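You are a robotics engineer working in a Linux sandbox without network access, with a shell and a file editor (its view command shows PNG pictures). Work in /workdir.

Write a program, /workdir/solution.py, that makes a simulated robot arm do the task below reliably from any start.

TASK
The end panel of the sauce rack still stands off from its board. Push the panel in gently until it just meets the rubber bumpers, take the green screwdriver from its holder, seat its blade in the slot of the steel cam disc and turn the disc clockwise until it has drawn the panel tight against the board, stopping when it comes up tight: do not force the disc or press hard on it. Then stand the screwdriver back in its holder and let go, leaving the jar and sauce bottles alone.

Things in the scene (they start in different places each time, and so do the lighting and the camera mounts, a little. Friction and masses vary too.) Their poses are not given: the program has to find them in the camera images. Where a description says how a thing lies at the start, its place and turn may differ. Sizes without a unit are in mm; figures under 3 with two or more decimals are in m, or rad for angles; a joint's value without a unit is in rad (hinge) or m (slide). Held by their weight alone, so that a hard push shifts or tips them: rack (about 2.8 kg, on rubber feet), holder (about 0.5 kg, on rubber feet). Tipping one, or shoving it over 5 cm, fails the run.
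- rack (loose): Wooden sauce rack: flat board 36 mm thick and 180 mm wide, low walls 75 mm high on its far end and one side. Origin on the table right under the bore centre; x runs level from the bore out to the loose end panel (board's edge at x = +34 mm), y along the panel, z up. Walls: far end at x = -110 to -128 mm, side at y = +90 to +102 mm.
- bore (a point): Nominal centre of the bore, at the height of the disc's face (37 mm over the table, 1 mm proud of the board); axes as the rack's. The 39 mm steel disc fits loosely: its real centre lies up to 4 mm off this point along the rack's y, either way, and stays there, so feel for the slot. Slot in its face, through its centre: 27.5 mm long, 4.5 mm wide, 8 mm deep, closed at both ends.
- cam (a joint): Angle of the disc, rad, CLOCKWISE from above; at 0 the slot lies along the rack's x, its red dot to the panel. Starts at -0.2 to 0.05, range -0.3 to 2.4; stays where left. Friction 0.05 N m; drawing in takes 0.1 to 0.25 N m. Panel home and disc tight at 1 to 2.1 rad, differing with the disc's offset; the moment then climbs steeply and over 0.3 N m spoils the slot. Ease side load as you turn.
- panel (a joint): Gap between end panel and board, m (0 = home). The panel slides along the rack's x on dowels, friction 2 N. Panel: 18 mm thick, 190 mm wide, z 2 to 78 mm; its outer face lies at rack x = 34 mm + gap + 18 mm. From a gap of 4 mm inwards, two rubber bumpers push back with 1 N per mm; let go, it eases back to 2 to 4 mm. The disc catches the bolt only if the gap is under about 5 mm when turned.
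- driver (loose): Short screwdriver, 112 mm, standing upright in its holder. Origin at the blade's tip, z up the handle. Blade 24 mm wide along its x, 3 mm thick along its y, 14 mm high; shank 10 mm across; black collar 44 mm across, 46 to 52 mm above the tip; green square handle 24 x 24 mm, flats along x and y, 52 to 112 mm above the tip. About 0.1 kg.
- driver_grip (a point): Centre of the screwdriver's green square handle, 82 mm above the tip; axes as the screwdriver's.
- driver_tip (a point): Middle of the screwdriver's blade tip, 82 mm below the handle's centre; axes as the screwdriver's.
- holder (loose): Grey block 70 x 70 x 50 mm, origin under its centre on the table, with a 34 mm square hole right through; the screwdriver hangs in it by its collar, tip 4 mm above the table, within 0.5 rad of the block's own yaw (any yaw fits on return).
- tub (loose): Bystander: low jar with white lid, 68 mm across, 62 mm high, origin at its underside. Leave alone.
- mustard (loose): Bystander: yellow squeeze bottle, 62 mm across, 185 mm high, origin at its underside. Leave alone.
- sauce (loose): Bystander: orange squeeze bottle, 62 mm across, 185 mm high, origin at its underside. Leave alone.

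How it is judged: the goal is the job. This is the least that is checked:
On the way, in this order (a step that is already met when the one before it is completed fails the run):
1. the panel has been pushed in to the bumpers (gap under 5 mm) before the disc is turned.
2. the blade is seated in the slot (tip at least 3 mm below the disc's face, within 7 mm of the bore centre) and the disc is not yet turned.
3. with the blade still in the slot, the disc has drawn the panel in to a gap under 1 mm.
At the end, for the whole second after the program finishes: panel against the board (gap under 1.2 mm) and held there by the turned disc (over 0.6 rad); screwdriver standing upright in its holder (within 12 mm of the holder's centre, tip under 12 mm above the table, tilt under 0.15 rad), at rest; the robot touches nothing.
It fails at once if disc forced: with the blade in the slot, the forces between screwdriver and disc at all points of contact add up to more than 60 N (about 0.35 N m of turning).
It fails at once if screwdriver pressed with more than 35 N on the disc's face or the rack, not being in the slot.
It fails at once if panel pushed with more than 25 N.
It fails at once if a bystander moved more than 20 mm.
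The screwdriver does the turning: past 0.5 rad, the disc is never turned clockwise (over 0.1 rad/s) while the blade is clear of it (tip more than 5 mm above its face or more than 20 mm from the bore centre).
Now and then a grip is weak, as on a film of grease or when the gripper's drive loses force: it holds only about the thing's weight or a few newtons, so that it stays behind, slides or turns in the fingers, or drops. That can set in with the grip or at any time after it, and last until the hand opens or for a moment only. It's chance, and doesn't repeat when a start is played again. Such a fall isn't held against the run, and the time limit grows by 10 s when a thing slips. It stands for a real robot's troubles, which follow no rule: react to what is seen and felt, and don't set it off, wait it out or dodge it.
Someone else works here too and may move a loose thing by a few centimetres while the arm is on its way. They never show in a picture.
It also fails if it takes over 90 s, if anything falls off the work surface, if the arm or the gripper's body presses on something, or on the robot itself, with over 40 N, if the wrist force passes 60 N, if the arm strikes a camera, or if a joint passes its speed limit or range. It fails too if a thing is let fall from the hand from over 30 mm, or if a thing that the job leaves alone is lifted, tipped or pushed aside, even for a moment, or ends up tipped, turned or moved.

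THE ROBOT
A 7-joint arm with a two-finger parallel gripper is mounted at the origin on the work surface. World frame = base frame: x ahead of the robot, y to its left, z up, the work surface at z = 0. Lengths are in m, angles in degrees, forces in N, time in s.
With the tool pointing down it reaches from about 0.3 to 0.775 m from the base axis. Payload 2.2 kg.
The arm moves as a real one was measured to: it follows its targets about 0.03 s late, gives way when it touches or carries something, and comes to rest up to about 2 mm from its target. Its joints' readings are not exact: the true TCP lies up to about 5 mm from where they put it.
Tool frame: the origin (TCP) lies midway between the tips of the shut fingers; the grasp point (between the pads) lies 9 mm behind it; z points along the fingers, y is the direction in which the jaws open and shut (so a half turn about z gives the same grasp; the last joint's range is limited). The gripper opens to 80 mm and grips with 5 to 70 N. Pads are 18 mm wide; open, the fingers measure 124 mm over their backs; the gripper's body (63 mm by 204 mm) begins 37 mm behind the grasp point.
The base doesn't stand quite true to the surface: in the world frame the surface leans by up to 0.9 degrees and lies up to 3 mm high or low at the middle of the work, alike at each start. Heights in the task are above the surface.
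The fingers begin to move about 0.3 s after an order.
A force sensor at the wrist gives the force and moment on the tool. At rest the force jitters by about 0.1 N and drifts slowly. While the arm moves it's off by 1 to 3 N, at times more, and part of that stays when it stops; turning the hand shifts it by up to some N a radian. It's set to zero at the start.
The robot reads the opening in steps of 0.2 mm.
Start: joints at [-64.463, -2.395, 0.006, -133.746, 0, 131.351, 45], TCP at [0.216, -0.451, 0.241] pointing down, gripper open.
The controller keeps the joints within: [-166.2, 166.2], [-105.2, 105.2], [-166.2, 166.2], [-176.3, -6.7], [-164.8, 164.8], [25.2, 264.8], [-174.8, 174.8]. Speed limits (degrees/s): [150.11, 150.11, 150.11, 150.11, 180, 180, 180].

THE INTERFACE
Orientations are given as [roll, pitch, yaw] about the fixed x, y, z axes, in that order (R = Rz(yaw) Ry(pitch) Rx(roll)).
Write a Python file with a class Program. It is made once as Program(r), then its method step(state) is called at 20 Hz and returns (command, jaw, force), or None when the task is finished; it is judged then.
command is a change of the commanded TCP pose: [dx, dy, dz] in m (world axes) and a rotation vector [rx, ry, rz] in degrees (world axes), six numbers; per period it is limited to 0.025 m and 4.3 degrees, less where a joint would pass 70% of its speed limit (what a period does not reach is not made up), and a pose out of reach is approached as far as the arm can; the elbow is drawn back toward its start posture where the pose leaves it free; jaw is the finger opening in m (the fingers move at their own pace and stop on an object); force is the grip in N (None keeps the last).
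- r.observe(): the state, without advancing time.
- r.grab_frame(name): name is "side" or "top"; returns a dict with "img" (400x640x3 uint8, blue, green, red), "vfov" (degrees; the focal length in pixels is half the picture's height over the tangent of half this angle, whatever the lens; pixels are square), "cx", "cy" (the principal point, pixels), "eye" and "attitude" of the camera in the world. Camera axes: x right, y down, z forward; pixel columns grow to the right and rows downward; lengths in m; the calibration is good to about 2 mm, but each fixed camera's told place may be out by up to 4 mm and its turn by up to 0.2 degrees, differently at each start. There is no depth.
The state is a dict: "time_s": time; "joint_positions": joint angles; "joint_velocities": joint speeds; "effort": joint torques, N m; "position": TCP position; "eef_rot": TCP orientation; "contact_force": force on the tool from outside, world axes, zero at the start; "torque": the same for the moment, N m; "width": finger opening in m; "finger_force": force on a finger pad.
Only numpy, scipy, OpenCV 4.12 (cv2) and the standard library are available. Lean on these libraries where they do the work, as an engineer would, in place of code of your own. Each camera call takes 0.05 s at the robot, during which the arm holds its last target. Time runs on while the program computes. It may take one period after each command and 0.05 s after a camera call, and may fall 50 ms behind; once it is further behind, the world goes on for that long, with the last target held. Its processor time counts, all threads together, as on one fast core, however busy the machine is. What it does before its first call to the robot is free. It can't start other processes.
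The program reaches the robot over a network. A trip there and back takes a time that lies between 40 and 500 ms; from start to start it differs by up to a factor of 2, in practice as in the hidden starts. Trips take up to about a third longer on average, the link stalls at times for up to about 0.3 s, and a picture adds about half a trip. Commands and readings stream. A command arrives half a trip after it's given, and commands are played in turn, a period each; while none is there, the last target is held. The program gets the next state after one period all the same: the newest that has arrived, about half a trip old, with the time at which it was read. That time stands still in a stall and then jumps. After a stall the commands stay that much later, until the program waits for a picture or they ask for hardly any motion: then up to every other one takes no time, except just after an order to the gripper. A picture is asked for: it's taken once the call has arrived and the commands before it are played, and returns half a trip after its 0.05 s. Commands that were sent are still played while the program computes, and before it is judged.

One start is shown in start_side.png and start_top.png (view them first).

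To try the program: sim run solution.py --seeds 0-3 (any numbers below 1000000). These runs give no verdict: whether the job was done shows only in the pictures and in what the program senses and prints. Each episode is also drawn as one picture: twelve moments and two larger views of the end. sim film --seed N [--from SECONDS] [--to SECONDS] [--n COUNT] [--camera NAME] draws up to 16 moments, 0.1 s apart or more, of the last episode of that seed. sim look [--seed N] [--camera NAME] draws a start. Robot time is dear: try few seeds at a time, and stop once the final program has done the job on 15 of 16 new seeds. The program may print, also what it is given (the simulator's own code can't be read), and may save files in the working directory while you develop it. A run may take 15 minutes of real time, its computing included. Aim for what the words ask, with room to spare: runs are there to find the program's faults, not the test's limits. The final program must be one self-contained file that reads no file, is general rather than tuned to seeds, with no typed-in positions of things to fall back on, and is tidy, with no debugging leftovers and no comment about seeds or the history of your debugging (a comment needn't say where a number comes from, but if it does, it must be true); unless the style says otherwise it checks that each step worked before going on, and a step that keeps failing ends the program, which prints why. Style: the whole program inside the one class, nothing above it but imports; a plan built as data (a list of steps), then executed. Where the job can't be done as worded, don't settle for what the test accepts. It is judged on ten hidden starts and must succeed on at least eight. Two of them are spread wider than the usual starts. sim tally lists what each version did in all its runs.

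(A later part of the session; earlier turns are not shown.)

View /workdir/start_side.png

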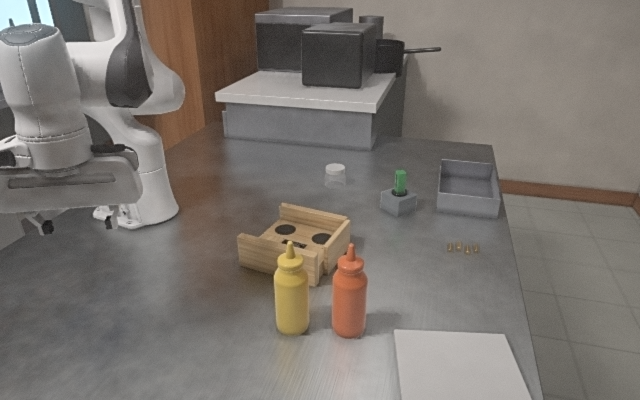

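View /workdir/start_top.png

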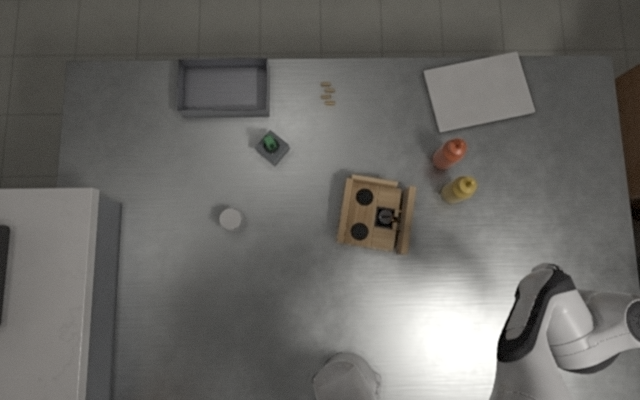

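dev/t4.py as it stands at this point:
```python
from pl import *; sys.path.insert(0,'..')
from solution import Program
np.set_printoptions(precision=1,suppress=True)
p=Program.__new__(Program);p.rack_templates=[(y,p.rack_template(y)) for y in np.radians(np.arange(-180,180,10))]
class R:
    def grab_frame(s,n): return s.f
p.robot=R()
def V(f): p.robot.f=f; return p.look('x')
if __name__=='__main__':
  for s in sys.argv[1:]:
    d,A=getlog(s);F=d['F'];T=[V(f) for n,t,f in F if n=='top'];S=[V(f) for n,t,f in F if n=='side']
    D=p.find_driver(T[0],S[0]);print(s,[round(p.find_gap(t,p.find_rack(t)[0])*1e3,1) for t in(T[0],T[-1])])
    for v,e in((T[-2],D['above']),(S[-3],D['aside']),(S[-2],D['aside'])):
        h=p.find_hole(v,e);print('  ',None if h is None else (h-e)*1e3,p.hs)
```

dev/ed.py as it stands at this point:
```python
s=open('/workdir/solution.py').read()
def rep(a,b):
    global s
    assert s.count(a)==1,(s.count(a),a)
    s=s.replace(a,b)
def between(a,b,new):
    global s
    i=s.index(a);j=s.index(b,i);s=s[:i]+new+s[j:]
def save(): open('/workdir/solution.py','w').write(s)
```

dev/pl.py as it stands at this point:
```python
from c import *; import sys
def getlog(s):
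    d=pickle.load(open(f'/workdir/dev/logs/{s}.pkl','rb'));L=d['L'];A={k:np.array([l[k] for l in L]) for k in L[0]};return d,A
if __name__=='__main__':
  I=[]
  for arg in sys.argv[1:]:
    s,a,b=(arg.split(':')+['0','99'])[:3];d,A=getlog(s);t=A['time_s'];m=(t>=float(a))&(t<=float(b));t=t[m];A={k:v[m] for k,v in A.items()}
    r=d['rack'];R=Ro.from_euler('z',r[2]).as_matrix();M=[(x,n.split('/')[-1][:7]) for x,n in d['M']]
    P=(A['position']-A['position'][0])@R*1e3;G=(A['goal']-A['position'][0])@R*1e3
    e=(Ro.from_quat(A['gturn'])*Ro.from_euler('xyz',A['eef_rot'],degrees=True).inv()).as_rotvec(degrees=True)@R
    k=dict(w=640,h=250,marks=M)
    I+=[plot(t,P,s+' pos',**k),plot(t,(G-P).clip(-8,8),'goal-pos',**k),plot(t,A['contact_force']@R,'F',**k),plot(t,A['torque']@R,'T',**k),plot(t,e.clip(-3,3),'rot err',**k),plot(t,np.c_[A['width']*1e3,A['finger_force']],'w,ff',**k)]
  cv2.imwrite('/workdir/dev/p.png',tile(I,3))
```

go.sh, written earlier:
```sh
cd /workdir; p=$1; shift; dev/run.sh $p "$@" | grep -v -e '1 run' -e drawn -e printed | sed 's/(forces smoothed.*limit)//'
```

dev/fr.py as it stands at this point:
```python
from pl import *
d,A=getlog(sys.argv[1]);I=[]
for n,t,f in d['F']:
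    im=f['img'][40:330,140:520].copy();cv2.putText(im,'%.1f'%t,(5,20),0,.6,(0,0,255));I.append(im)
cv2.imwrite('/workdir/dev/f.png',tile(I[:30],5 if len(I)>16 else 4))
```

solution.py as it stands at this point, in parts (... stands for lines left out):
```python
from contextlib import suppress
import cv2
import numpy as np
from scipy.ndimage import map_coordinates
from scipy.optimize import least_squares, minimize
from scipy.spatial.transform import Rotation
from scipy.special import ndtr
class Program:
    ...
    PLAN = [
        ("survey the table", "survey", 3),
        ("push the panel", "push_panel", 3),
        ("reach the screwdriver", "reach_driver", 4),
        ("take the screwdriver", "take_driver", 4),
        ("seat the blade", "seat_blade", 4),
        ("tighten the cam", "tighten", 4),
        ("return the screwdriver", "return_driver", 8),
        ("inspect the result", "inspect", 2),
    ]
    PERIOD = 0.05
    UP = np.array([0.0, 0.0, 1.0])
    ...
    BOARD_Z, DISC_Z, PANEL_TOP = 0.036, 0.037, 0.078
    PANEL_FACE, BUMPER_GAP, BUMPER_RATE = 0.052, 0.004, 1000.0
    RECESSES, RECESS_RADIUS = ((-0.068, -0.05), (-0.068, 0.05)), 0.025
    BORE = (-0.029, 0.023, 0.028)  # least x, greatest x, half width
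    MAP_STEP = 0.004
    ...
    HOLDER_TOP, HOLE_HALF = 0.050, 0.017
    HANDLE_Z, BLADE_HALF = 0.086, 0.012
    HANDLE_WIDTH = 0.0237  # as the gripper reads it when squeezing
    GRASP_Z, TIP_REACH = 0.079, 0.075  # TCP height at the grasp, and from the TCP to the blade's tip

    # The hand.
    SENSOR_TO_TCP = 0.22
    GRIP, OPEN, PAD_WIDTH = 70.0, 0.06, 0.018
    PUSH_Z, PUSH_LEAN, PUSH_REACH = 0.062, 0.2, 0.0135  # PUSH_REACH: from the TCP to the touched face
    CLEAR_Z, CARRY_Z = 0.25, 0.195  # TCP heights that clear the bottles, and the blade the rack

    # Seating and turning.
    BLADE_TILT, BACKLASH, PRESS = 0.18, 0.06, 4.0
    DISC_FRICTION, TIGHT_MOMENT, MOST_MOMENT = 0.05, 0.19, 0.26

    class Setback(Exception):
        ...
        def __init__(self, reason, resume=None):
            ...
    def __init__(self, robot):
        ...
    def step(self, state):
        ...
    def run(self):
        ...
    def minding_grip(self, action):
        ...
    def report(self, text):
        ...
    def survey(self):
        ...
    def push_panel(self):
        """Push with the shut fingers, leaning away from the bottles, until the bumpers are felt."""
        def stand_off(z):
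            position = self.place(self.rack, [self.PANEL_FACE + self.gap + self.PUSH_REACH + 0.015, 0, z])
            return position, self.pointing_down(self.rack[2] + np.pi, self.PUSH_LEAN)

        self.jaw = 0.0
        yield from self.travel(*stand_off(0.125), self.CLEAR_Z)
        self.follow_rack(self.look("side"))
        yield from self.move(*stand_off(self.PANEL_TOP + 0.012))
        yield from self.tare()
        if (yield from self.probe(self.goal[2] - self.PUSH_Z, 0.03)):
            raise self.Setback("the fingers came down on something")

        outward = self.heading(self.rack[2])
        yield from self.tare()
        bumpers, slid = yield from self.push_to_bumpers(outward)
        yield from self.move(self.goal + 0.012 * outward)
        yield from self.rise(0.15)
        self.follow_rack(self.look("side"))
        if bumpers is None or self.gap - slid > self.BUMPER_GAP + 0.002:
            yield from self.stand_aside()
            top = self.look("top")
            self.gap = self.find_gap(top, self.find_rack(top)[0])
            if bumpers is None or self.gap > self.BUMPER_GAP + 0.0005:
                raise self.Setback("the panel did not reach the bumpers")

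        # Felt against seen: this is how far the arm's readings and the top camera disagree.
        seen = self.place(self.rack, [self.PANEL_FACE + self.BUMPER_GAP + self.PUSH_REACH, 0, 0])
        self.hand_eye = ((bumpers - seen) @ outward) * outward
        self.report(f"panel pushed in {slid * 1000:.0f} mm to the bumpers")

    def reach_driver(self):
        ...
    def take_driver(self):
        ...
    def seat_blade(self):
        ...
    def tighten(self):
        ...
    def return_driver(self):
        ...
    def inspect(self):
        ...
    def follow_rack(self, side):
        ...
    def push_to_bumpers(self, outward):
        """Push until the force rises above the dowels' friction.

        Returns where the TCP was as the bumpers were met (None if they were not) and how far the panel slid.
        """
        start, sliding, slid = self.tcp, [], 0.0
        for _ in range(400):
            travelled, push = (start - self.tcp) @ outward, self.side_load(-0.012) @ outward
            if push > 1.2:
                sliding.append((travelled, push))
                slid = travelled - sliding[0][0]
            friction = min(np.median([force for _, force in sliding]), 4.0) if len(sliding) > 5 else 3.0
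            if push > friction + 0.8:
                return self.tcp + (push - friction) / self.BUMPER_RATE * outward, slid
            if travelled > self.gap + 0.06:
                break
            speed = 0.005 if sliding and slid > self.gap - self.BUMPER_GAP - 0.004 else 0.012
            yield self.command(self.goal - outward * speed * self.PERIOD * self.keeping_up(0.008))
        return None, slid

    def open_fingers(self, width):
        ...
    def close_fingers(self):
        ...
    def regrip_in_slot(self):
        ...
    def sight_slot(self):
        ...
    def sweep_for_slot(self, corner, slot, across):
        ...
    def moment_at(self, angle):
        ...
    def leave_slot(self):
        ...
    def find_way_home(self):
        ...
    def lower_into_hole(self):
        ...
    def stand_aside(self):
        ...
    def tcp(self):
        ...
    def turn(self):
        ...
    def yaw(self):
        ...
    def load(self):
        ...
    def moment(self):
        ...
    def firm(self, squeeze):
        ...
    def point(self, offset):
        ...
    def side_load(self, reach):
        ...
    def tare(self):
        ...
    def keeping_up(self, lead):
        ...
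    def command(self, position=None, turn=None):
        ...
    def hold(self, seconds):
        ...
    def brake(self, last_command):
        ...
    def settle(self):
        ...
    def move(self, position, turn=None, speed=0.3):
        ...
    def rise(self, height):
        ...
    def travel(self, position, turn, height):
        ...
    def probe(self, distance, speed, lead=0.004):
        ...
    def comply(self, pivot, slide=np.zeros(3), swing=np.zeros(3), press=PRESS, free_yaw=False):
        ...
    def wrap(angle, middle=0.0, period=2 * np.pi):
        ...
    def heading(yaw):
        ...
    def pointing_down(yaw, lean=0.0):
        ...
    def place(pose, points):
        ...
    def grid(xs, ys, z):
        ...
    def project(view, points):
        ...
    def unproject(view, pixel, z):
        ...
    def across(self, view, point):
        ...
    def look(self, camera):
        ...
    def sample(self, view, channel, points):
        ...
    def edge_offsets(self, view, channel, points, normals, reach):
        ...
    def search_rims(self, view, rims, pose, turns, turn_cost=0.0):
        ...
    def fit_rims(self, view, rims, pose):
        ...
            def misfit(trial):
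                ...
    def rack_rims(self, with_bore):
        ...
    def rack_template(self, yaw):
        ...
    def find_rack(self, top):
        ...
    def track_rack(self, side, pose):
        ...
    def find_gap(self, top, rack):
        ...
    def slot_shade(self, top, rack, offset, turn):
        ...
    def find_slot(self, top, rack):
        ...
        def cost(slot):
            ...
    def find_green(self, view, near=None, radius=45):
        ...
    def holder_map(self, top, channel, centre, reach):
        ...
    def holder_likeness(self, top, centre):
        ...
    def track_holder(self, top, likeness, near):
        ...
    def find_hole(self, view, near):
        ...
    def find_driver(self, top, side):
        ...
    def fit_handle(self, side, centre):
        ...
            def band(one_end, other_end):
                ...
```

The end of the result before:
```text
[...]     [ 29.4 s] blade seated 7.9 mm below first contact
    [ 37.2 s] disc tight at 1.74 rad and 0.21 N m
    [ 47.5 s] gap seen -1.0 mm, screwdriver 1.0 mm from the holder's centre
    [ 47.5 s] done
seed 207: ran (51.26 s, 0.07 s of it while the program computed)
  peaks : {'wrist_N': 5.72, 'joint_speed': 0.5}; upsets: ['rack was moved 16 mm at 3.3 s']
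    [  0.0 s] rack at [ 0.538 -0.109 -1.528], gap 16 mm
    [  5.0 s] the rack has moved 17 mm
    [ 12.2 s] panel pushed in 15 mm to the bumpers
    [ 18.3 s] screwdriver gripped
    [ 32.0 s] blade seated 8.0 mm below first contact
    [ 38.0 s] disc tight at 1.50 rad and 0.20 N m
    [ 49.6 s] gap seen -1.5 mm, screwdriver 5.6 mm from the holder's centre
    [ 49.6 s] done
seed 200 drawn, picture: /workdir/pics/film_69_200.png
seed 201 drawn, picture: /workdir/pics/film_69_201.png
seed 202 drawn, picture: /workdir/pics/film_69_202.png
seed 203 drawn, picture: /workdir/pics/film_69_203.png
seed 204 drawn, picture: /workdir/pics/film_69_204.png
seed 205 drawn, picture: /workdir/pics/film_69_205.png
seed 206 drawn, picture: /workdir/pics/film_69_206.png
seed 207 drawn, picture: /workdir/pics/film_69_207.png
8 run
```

```bash
cd /workdir; sim run solution.py --seeds 208-215 | sed 's/(forces smoothed.*limit)//' | grep -v printed
```

```bash
cd /workdir/dev; python3 - <<'E'
from t4 import *
import glob
g=np.array(np.meshgrid([-.032,.032],np.linspace(-.102,.102,21),[-.046,-.075,-.11])).reshape(3,-1).T
a=np.linspace(0,6.28,16);g=np.vstack([g,np.c_[.055*np.cos(a),.055*np.sin(a),-.12+0*a],[[0,0,0]]])
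for s in sorted(int(x[5:-4]) for x in glob.glob('logs/*.pkl')):
    d,A=getlog(s);f=d['F'][0][2];im=f['img'].astype(float);w=(im[...,2]-im[...,0])/(im.sum(2)+30)
    m=cv2.morphologyEx((w>.085).astype('u1'),cv2.MORPH_OPEN,np.ones((7,7)));n,l,st,c=cv2.connectedComponentsWithStats(m)
    B=[back(f,c[i],.08) for i in range(1,n) if 350<st[i,4]<1200 and c[i][0]>380 and c[i][0]<560 and c[i][1]<300]
    R=Ro.from_euler('xyz',A['eef_rot'],degrees=True).as_matrix();P=A['position'][:,None]+g@R.transpose(0,2,1)
    o=[np.hypot((np.linalg.norm(P[...,:2]-b[:2],axis=2)-.031).clip(0),(P[...,2]-.185).clip(0)).min()*1e3 for b in B]
    print(s,np.round(o),end='; ')
E
```

```text
seed 208: ran (48.54 s, 0.07 s of it while the program computed)
  peaks : {'wrist_N': 6.05, 'joint_speed': 0.67}
    [  0.0 s] rack at [ 0.48  -0.062 -1.551], gap 21 mm
    [ 13.1 s] panel pushed in 19 mm to the bumpers
    [ 17.6 s] screwdriver gripped
    [ 30.8 s] blade seated 8.2 mm below first contact
    [ 36.1 s] disc tight at 1.31 rad and 0.20 N m
    [ 46.8 s] gap seen -1.0 mm, screwdriver 0.8 mm from the holder's centre
    [ 46.8 s] done
seed 209: ran (53.73 s, 0.07 s of it while the program computed)
  peaks : {'wrist_N': 5.62, 'joint_speed': 0.54}
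    [  0.0 s] rack at [ 0.542 -0.035 -1.864], gap 20 mm
    [ 13.8 s] panel pushed in 18 mm to the bumpers
    [ 18.5 s] screwdriver gripped
    [ 31.4 s] blade seated 7.5 mm below first contact
    [ 40.2 s] disc tight at 1.95 rad and 0.19 N m
    [ 52.1 s] gap seen -0.5 mm, screwdriver 1.6 mm from the holder's centre
    [ 52.1 s] done
seed 210: ran (53.08 s, 0.07 s of it while the program computed)
  peaks : {'wrist_N': 6.66, 'joint_speed': 0.71}; upsets: ['rack was moved 23 mm at 4.9 s']
    [  0.0 s] rack at [ 0.467 -0.102 -1.501], gap 22 mm
    [  5.2 s] the rack has moved 23 mm
    [ 13.2 s] panel pushed in 20 mm to the bumpers
    [ 18.2 s] screwdriver gripped
    [ 30.4 s] blade seated 8.2 mm below first contact
    [ 40.2 s] disc tight at 2.13 rad and 0.20 N m
    [ 51.4 s] gap seen -1.0 mm, screwdriver 2.3 mm from the holder's centre
    [ 51.4 s] done
seed 211: ran (50.27 s, 0.07 s of it while the program computed)
  peaks : {'wrist_N': 6.21, 'joint_speed': 0.43}; upsets: ['rack was moved 22 mm at 4.9 s']
    [  0.0 s] rack at [ 0.625 -0.041 -1.482], gap 13 mm
    [  5.0 s] the rack has moved 23 mm
    [ 12.2 s] panel pushed in 11 mm to the bumpers
    [ 17.7 s] screwdriver gripped
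    [ 30.0 s] blade seated 8.6 mm below first contact
    [ 35.6 s] disc tight at 1.37 rad and 0.20 N m
    [ 48.6 s] gap seen -1.0 mm, screwdriver 1.3 mm from the holder's centre
    [ 48.6 s] done
seed 212: ran (50.24 s, 0.06 s of it while the program computed)
  peaks : {'wrist_N': 7.1, 'joint_speed': 0.54}
    [  0.0 s] rack at [ 0.499 -0.053 -1.397], gap 13 mm
    [ 11.7 s] panel pushed in 11 mm to the bumpers
    [ 16.1 s] gripping again: 23.6 mm, 51 N
    [ 17.9 s] screwdriver gripped
    [ 31.0 s] blade seated 7.4 mm below first contact
    [ 36.9 s] disc tight at 1.43 rad and 0.19 N m
    [ 48.5 s] gap seen -0.0 mm, screwdriver 1.7 mm from the holder's centre
    [ 48.5 s] done
seed 213: ran (51.64 s, 0.07 s of it while the program computed)
  peaks : {'wrist_N': 7.91, 'joint_speed': 0.61}
    [  0.0 s] rack at [ 0.49   0.055 -1.63 ], gap 14 mm
    [ 11.9 s] panel pushed in 12 mm to the bumpers
    [ 17.5 s] screwdriver gripped
    [ 30.1 s] blade seated 8.4 mm below first contact
    [ 39.2 s] disc tight at 2.03 rad and 0.19 N m
    [ 49.9 s] gap seen -0.5 mm, screwdriver 1.0 mm from the holder's centre
    [ 49.9 s] done
seed 214: ran (62.34 s, 0.06 s of it while the program computed)
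  peaks : {'wrist_N': 7.59, 'joint_speed': 0.48}; upsets: ['rack was moved 24 mm at 4.6 s']
    [  0.0 s] rack at [ 0.524 -0.112 -1.327], gap 13 mm
    [  5.1 s] the rack has moved 23 mm
    [ 12.1 s] panel pushed in 11 mm to the bumpers
    [ 18.6 s] screwdriver gripped
    [ 32.6 s] blade seated 7.5 mm below first contact
    [ 42.7 s] disc tight at 2.04 rad and 0.19 N m
    [ 49.8 s] the holder is 0 mm from where it was
    [ 60.7 s] gap seen -0.5 mm, screwdriver 4.0 mm from the holder's centre
    [ 60.7 s] done
seed 215: ran (48.8 s, 0.07 s of it while the program computed)
  peaks : {'wrist_N': 11.95, 'joint_speed': 0.61}; upsets: ['rack was moved 25 mm at 4.0 s']
    [  0.0 s] rack at [ 0.48  -0.118 -1.359], gap 13 mm
    [  5.2 s] the rack has moved 24 mm
    [ 11.7 s] panel pushed in 10 mm to the bumpers
    [ 16.6 s] screwdriver gripped
    [ 29.1 s] blade seated 7.8 mm below first contact
    [ 36.5 s] disc tight at 1.66 rad and 0.19 N m
    [ 47.1 s] gap seen -0.5 mm, screwdriver 1.8 mm from the holder's centre
    [ 47.1 s] done
seed 208 drawn, picture: /workdir/pics/film_77_208.png
seed 209 drawn, picture: /workdir/pics/film_77_209.png
seed 210 drawn, picture: /workdir/pics/film_77_210.png
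seed 211 drawn, picture: /workdir/pics/film_77_211.png
seed 212 drawn, picture: /workdir/pics/film_77_212.png
seed 213 drawn, picture: /workdir/pics/film_77_213.png
seed 214 drawn, picture: /workdir/pics/film_77_214.png
seed 215 drawn, picture: /workdir/pics/film_77_215.png
8 run
```

```text
0 [ 67. 108.]; 1 [87. 75.]; 2 [145. 107.]; 3 [185. 118.]; 4 [131. 104.]; 5 [31. 65.]; 6 [141. 102.]; 7 [189. 103.]; 8 [131. 102.]; 9 [83. 97.]; 10 [ 91. 104.]; 11 [23. 60.]; 12 [ 78. 105.]; 13 [19. 62.]; 14 [154.  87.]; 15 [122.]; 16 [45. 71.]; 17 [ 5. 74.]; 20 [46. 74.]; 21 [151.  83.]; 22 [83. 59.]; 23 [136. 108.]; 25 [105. 103.]; 26 [110. 103.]; 106 [68. 60.];
```

```bash
cd /workdir/dev; python3 - <<'E'
from t4 import *
g=np.array(np.meshgrid([-.032,.032],np.linspace(-.102,.102,21),[-.046,-.075,-.11])).reshape(3,-1).T
a=np.linspace(0,6.28,16);g=np.vstack([g,np.c_[.055*np.cos(a),.055*np.sin(a),-.12+0*a],[[0,0,0]]])
for s in (5,11,13,16,17,20):
    d,A=getlog(s);f=d['F'][0][2];im=f['img'].astype(float);w=(im[...,2]-im[...,0])/(im.sum(2)+30)
    m=cv2.morphologyEx((w>.085).astype('u1'),cv2.MORPH_OPEN,np.ones((7,7)));n,l,st,c=cv2.connectedComponentsWithStats(m)
    B=[back(f,c[i],.08) for i in range(1,n) if 350<st[i,4]<1200 and c[i][0]>380 and c[i][0]<560 and c[i][1]<300]
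    R=Ro.from_euler('xyz',A['eef_rot'],degrees=True).as_matrix();P=A['position'][:,None]+g@R.transpose(0,2,1)
    for b in B:
        r=np.linalg.norm(P[...,:2]-b[:2],axis=2);D=np.min([np.hypot((r-q).clip(0),(P[...,2]-z).clip(0)).min(1) for q,z in((.031,.13),(.02,.155),(.008,.185))],0)
        k=D.argmin();print(s,'%.0f mm at %.1f s, tcp z %.3f'%(D[k]*1e3,A['time_s'][k],A['position'][k,2]),'bottle in rack frame',p.place((0,0,-d['rack'][2]),b-[*d['rack'][:2],0])[:2]*1e3)
E
cd ..; sim tally solution.py | tail -8; grep -n -i -E 'seed|debug|dbg|self\.(sc|hs|gs)\b' solution.py; wc -l solution.py
```

View /workdir/pics/film_77_214.png

```text
5 37 mm at 6.9 s, tcp z 0.073 bottle in rack frame [193.8 -15.9]
5 76 mm at 2.7 s, tcp z 0.246 bottle in rack frame [276.4 -97.5]
11 23 mm at 6.8 s, tcp z 0.078 bottle in rack frame [175.7 101.5]
11 66 mm at 2.5 s, tcp z 0.245 bottle in rack frame [286.6 -88.3]
13 20 mm at 7.1 s, tcp z 0.067 bottle in rack frame [178.9  91.5]
13 70 mm at 2.4 s, tcp z 0.246 bottle in rack frame [ 271.5 -103.1]
16 51 mm at 8.3 s, tcp z 0.062 bottle in rack frame [201.4  20.8]
16 85 mm at 2.7 s, tcp z 0.246 bottle in rack frame [282.7 -99.6]
17 5 mm at 7.2 s, tcp z 0.079 bottle in rack frame [161.4  52.2]
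17 89 mm at 2.9 s, tcp z 0.246 bottle in rack frame [262.4 -64.4]
20 61 mm at 5.3 s, tcp z 0.123 bottle in rack frame [215.   61.6]
20 90 mm at 2.6 s, tcp z 0.245 bottle in rack frame [ 292.7 -104.3]
version 30, dev/tmp/p21.py: 1 runs, on seeds 21; peak wrist force 10 N, highest fall 7 mm, largest shift of a thing to be left alone 0 mm
version 31, dev/tmp/p23.py: 1 runs, on seeds 23; peak wrist force 12 N, highest fall 0 mm, largest shift of a thing to be left alone 0 mm
version 32, dev/tmp/p26.py: 1 runs, on seeds 26; peak wrist force 12 N, highest fall 0 mm, largest shift of a thing to be left alone 0 mm
version 33, dev/tmp/p25.py: 1 runs, on seeds 25; peak wrist force 8 N, highest fall 0 mm, largest shift of a thing to be left alone 0 mm
version 34, dev/tmp/p21.py: 1 runs, on seeds 21; peak wrist force 10 N, highest fall 0 mm, largest shift of a thing to be left alone 0 mm
version 35, solution.py: 8 runs, on seeds 100-107; peak wrist force 12 N, highest fall 0 mm, largest shift of a thing to be left alone 0 mm
version 36, dev/tmp/p106.py: 1 runs, on seeds 106; peak wrist force 12 N, highest fall 0 mm, largest shift of a thing to be left alone 0 mm
version 37, solution.py as it stands: 16 runs, on seeds 200-215; peak wrist force 12 N, highest fall 0 mm, largest shift of a thing to be left alone 1 mm
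854 solution.py
```

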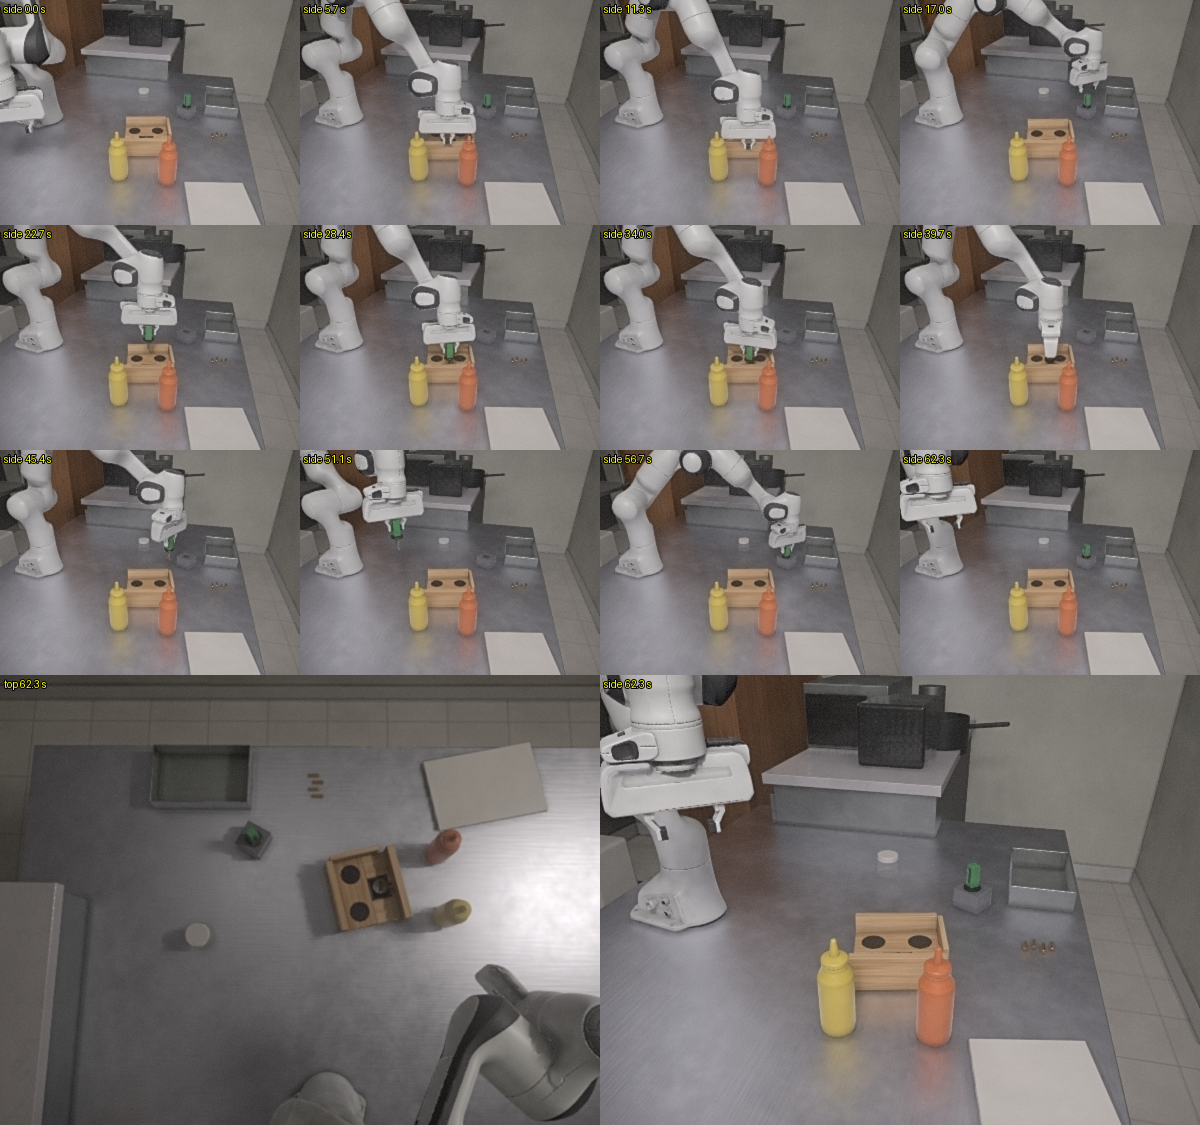

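```bash
cd /workdir; sim tally | awk -F'; ' '{print $1" | "$2}' | grep -v 'alone 0 mm'; sim tally | grep -v 'fall 0 mm'; python3 - <<'E'
import cv2,glob,numpy as np
I=[]
for s in range(200,216):
    im=cv2.imread(glob.glob(f'/workdir/pics/film_*_{s}.png')[0])[760:1000,260:540].copy();im=cv2.resize(im,None,fx=1.6,fy=1.6);cv2.putText(im,str(s),(5,25),0,.8,(0,0,255),2);I.append(im)
cv2.imwrite('/workdir/dev/f.png',np.vstack([np.hstack(I[i:i+4]) for i in range(0,16,4)]))
E
```

View /workdir/dev/f.png

```text
versions 1-25: 43 runs | 
version 37, solution.py as it stands: 16 runs, on seeds 200-215 | peak wrist force 12 N, highest fall 0 mm, largest shift of a thing to be left alone 1 mm
versions 1-25: 43 runs
version 29, dev/tmp/p22.py: 1 runs, on seeds 22; peak wrist force 9 N, highest fall 28 mm, largest shift of a thing to be left alone 0 mm
version 30, dev/tmp/p21.py: 1 runs, on seeds 21; peak wrist force 10 N, highest fall 7 mm, largest shift of a thing to be left alone 0 mm
```

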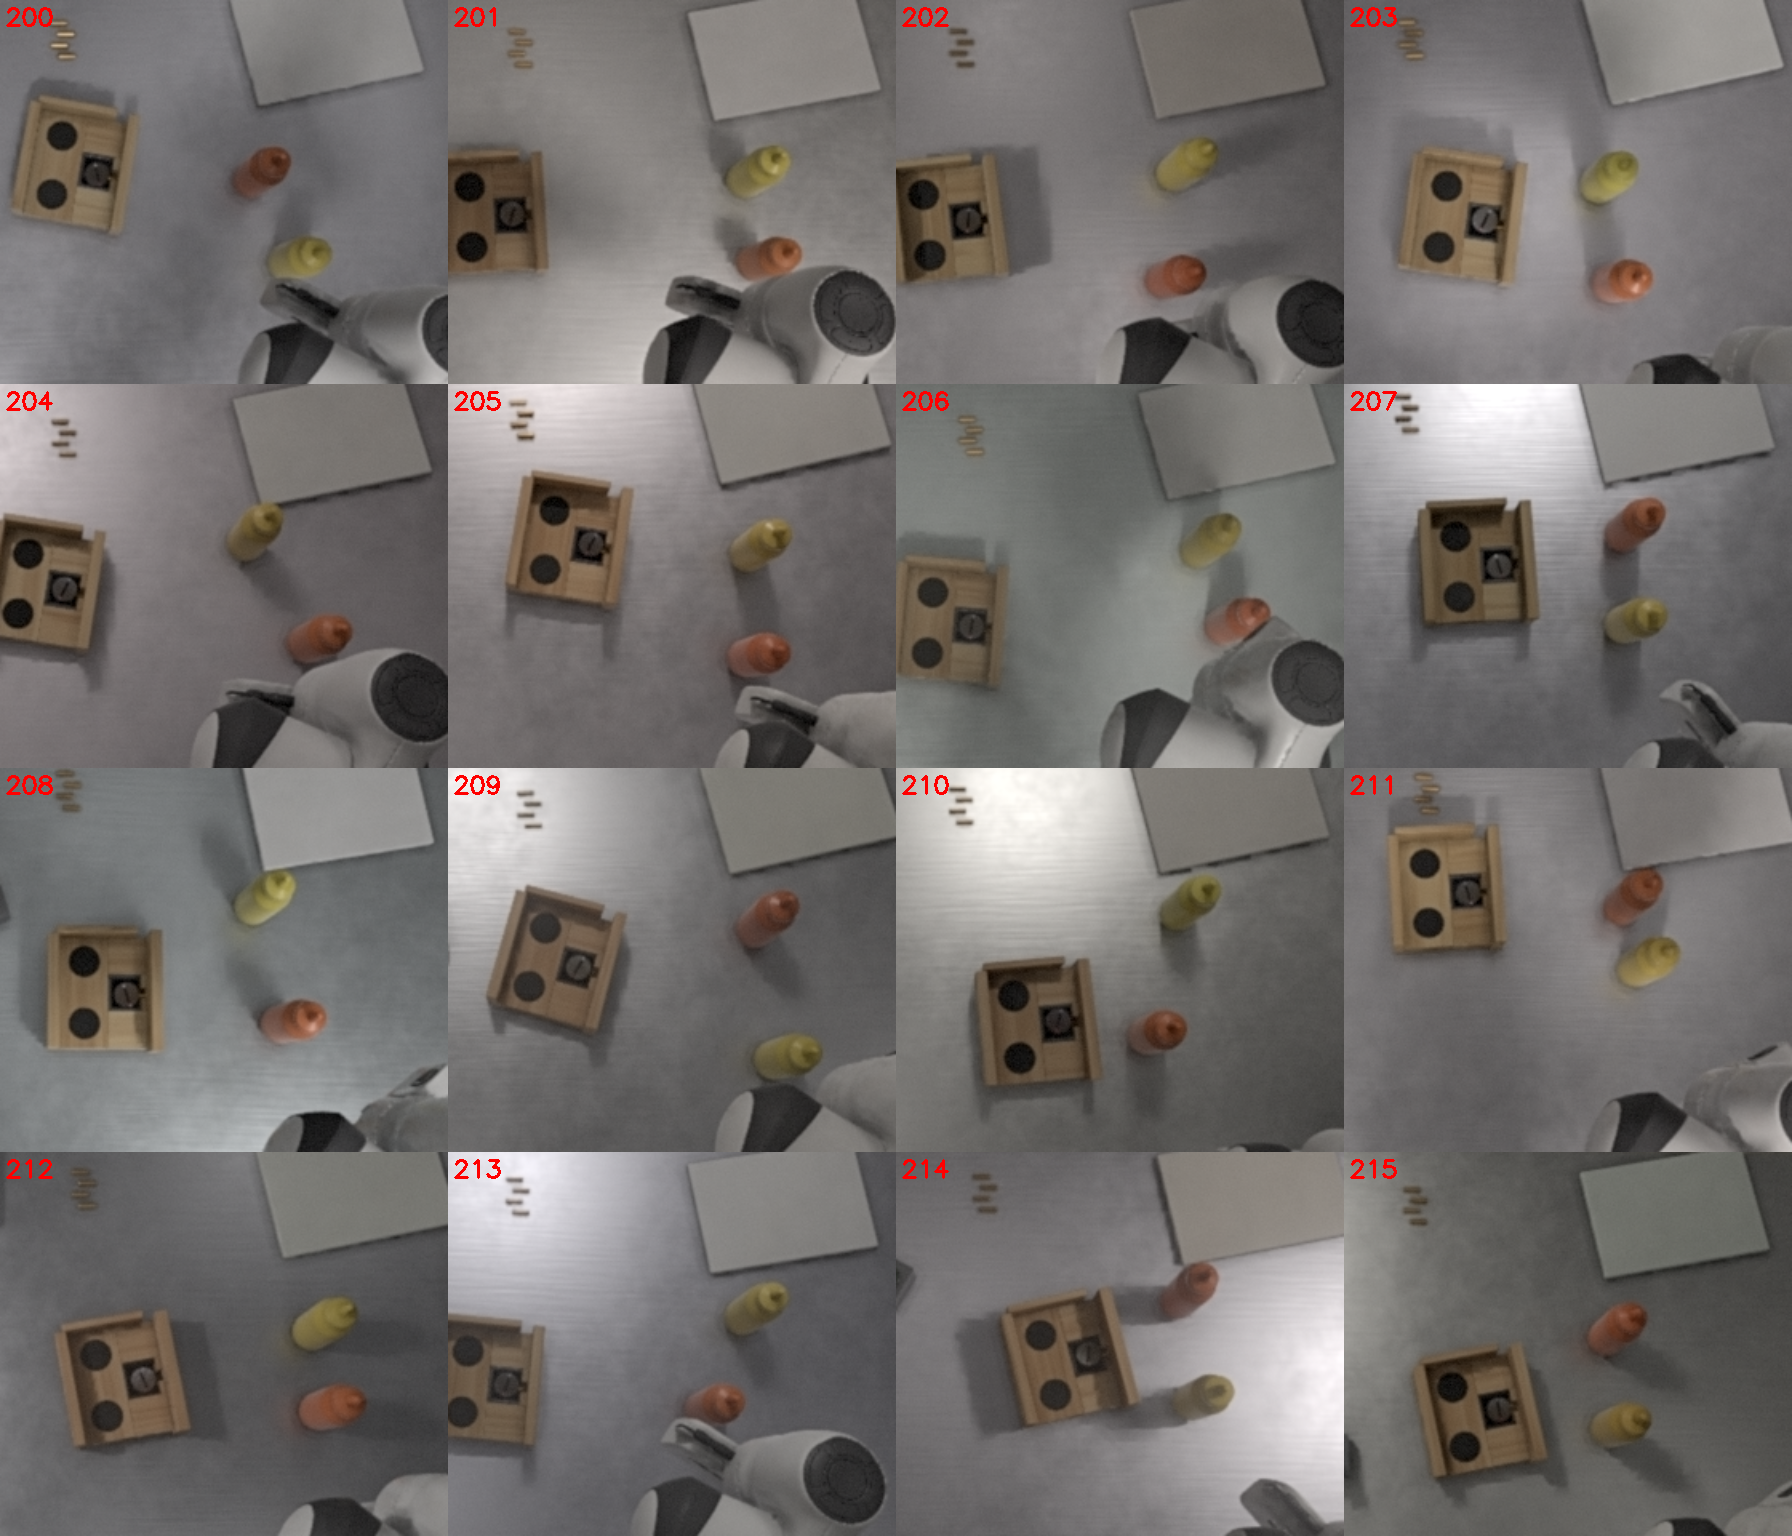

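```bash
cd /workdir; python3 - <<'E'
import sys;sys.path.insert(0,'dev')
from ed import *
rep('0.062, 0.2, 0.0135','0.065, 0.5, 0.018')
rep('self.PUSH_REACH + 0.015','self.PUSH_REACH + 0.009')
rep('self.PANEL_TOP + 0.012','self.PANEL_TOP + 0.016')
rep('''        outward = self.heading(self.rack[2])
        yield from self.tare()
''','''        outward = self.heading(self.rack[2])
''')
rep('''            travelled, push = (start - self.tcp) @ outward, self.side_load(-0.012) @ outward
''','''            travelled = (start - self.tcp) @ outward
            push = self.side_load(-0.012) @ outward / np.cos(self.PUSH_LEAN) ** 2
''')
rep('yield from self.move(self.goal + 0.012 * outward)','yield from self.move(self.goal + 0.008 * outward)')
save()
E
sed 's/to the bumpers")/to the bumpers; he {self.hand_eye @ outward*1e3:.1f}")/' solution.py > dev/xd.py; dev/go.sh dev/xd.py 210 17 1 3; cd dev; python3 pl.py 210:6:12.5 1:6:12.5 22:88:97
```

View /workdir/dev/p.png

```text
seed 210: ran (52.78 s, 0.06 s of it while the program computed)
  peaks : {'wrist_N': 6.31, 'joint_speed': 0.71}; upsets: ['rack was moved 23 mm at 5.0 s']
    [  0.0 s] rack at [ 0.467 -0.102 -1.501], gap 22 mm
    [  5.3 s] the rack has moved 23 mm
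    [ 12.3 s] panel pushed in 20 mm to the bumpers; he -3.5
    [ 17.4 s] screwdriver gripped
    [ 30.1 s] blade seated 8.2 mm below first contact
    [ 39.6 s] disc tight at 2.10 rad and 0.20 N m
    [ 51.0 s] gap seen -1.0 mm, screwdriver 3.5 mm from the holder's centre
    [ 51.0 s] done
seed 17: ran (49.47 s, 0.07 s of it while the program computed)
  peaks : {'wrist_N': 8.01, 'joint_speed': 0.61}
    [  0.0 s] rack at [ 0.547 -0.085 -1.647], gap 22 mm
    [ 11.6 s] panel pushed in 19 mm to the bumpers; he 6.7
    [ 17.0 s] screwdriver gripped
    [ 28.9 s] blade seated 8.3 mm below first contact
    [ 35.8 s] disc tight at 1.59 rad and 0.19 N m
    [ 47.5 s] gap seen -0.5 mm, screwdriver 1.1 mm from the holder's centre
    [ 47.5 s] done
seed 1: ran (22.92 s, 0.07 s of it while the program computed)
  peaks : {'wrist_N': 4.3, 'joint_speed': 0.48}
    [  0.0 s] rack at [ 0.54  -0.024 -1.304], gap 20 mm
    [  7.4 s] push the panel: the fingers came down on something
    [ 14.3 s] push the panel: the panel did not reach the bumpers
    [ 21.5 s] push the panel: the panel did not reach the bumpers
    [ 21.5 s] giving up: could not push the panel
seed 3: ran (54.32 s, 0.06 s of it while the program computed)
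  peaks : {'wrist_N': 6.25, 'joint_speed': 0.53}; upsets: ['rack was moved 25 mm at 3.5 s']
    [  0.0 s] rack at [ 0.42   0.046 -1.517], gap 18 mm
    [  5.2 s] the rack has moved 24 mm
    [ 12.5 s] panel pushed in 17 mm to the bumpers; he -3.1
    [ 18.2 s] screwdriver gripped
    [ 31.9 s] blade seated 7.7 mm below first contact
    [ 41.7 s] disc tight at 2.07 rad and 0.19 N m
    [ 52.5 s] gap seen -0.0 mm, screwdriver 1.0 mm from the holder's centre
    [ 52.5 s] done
```

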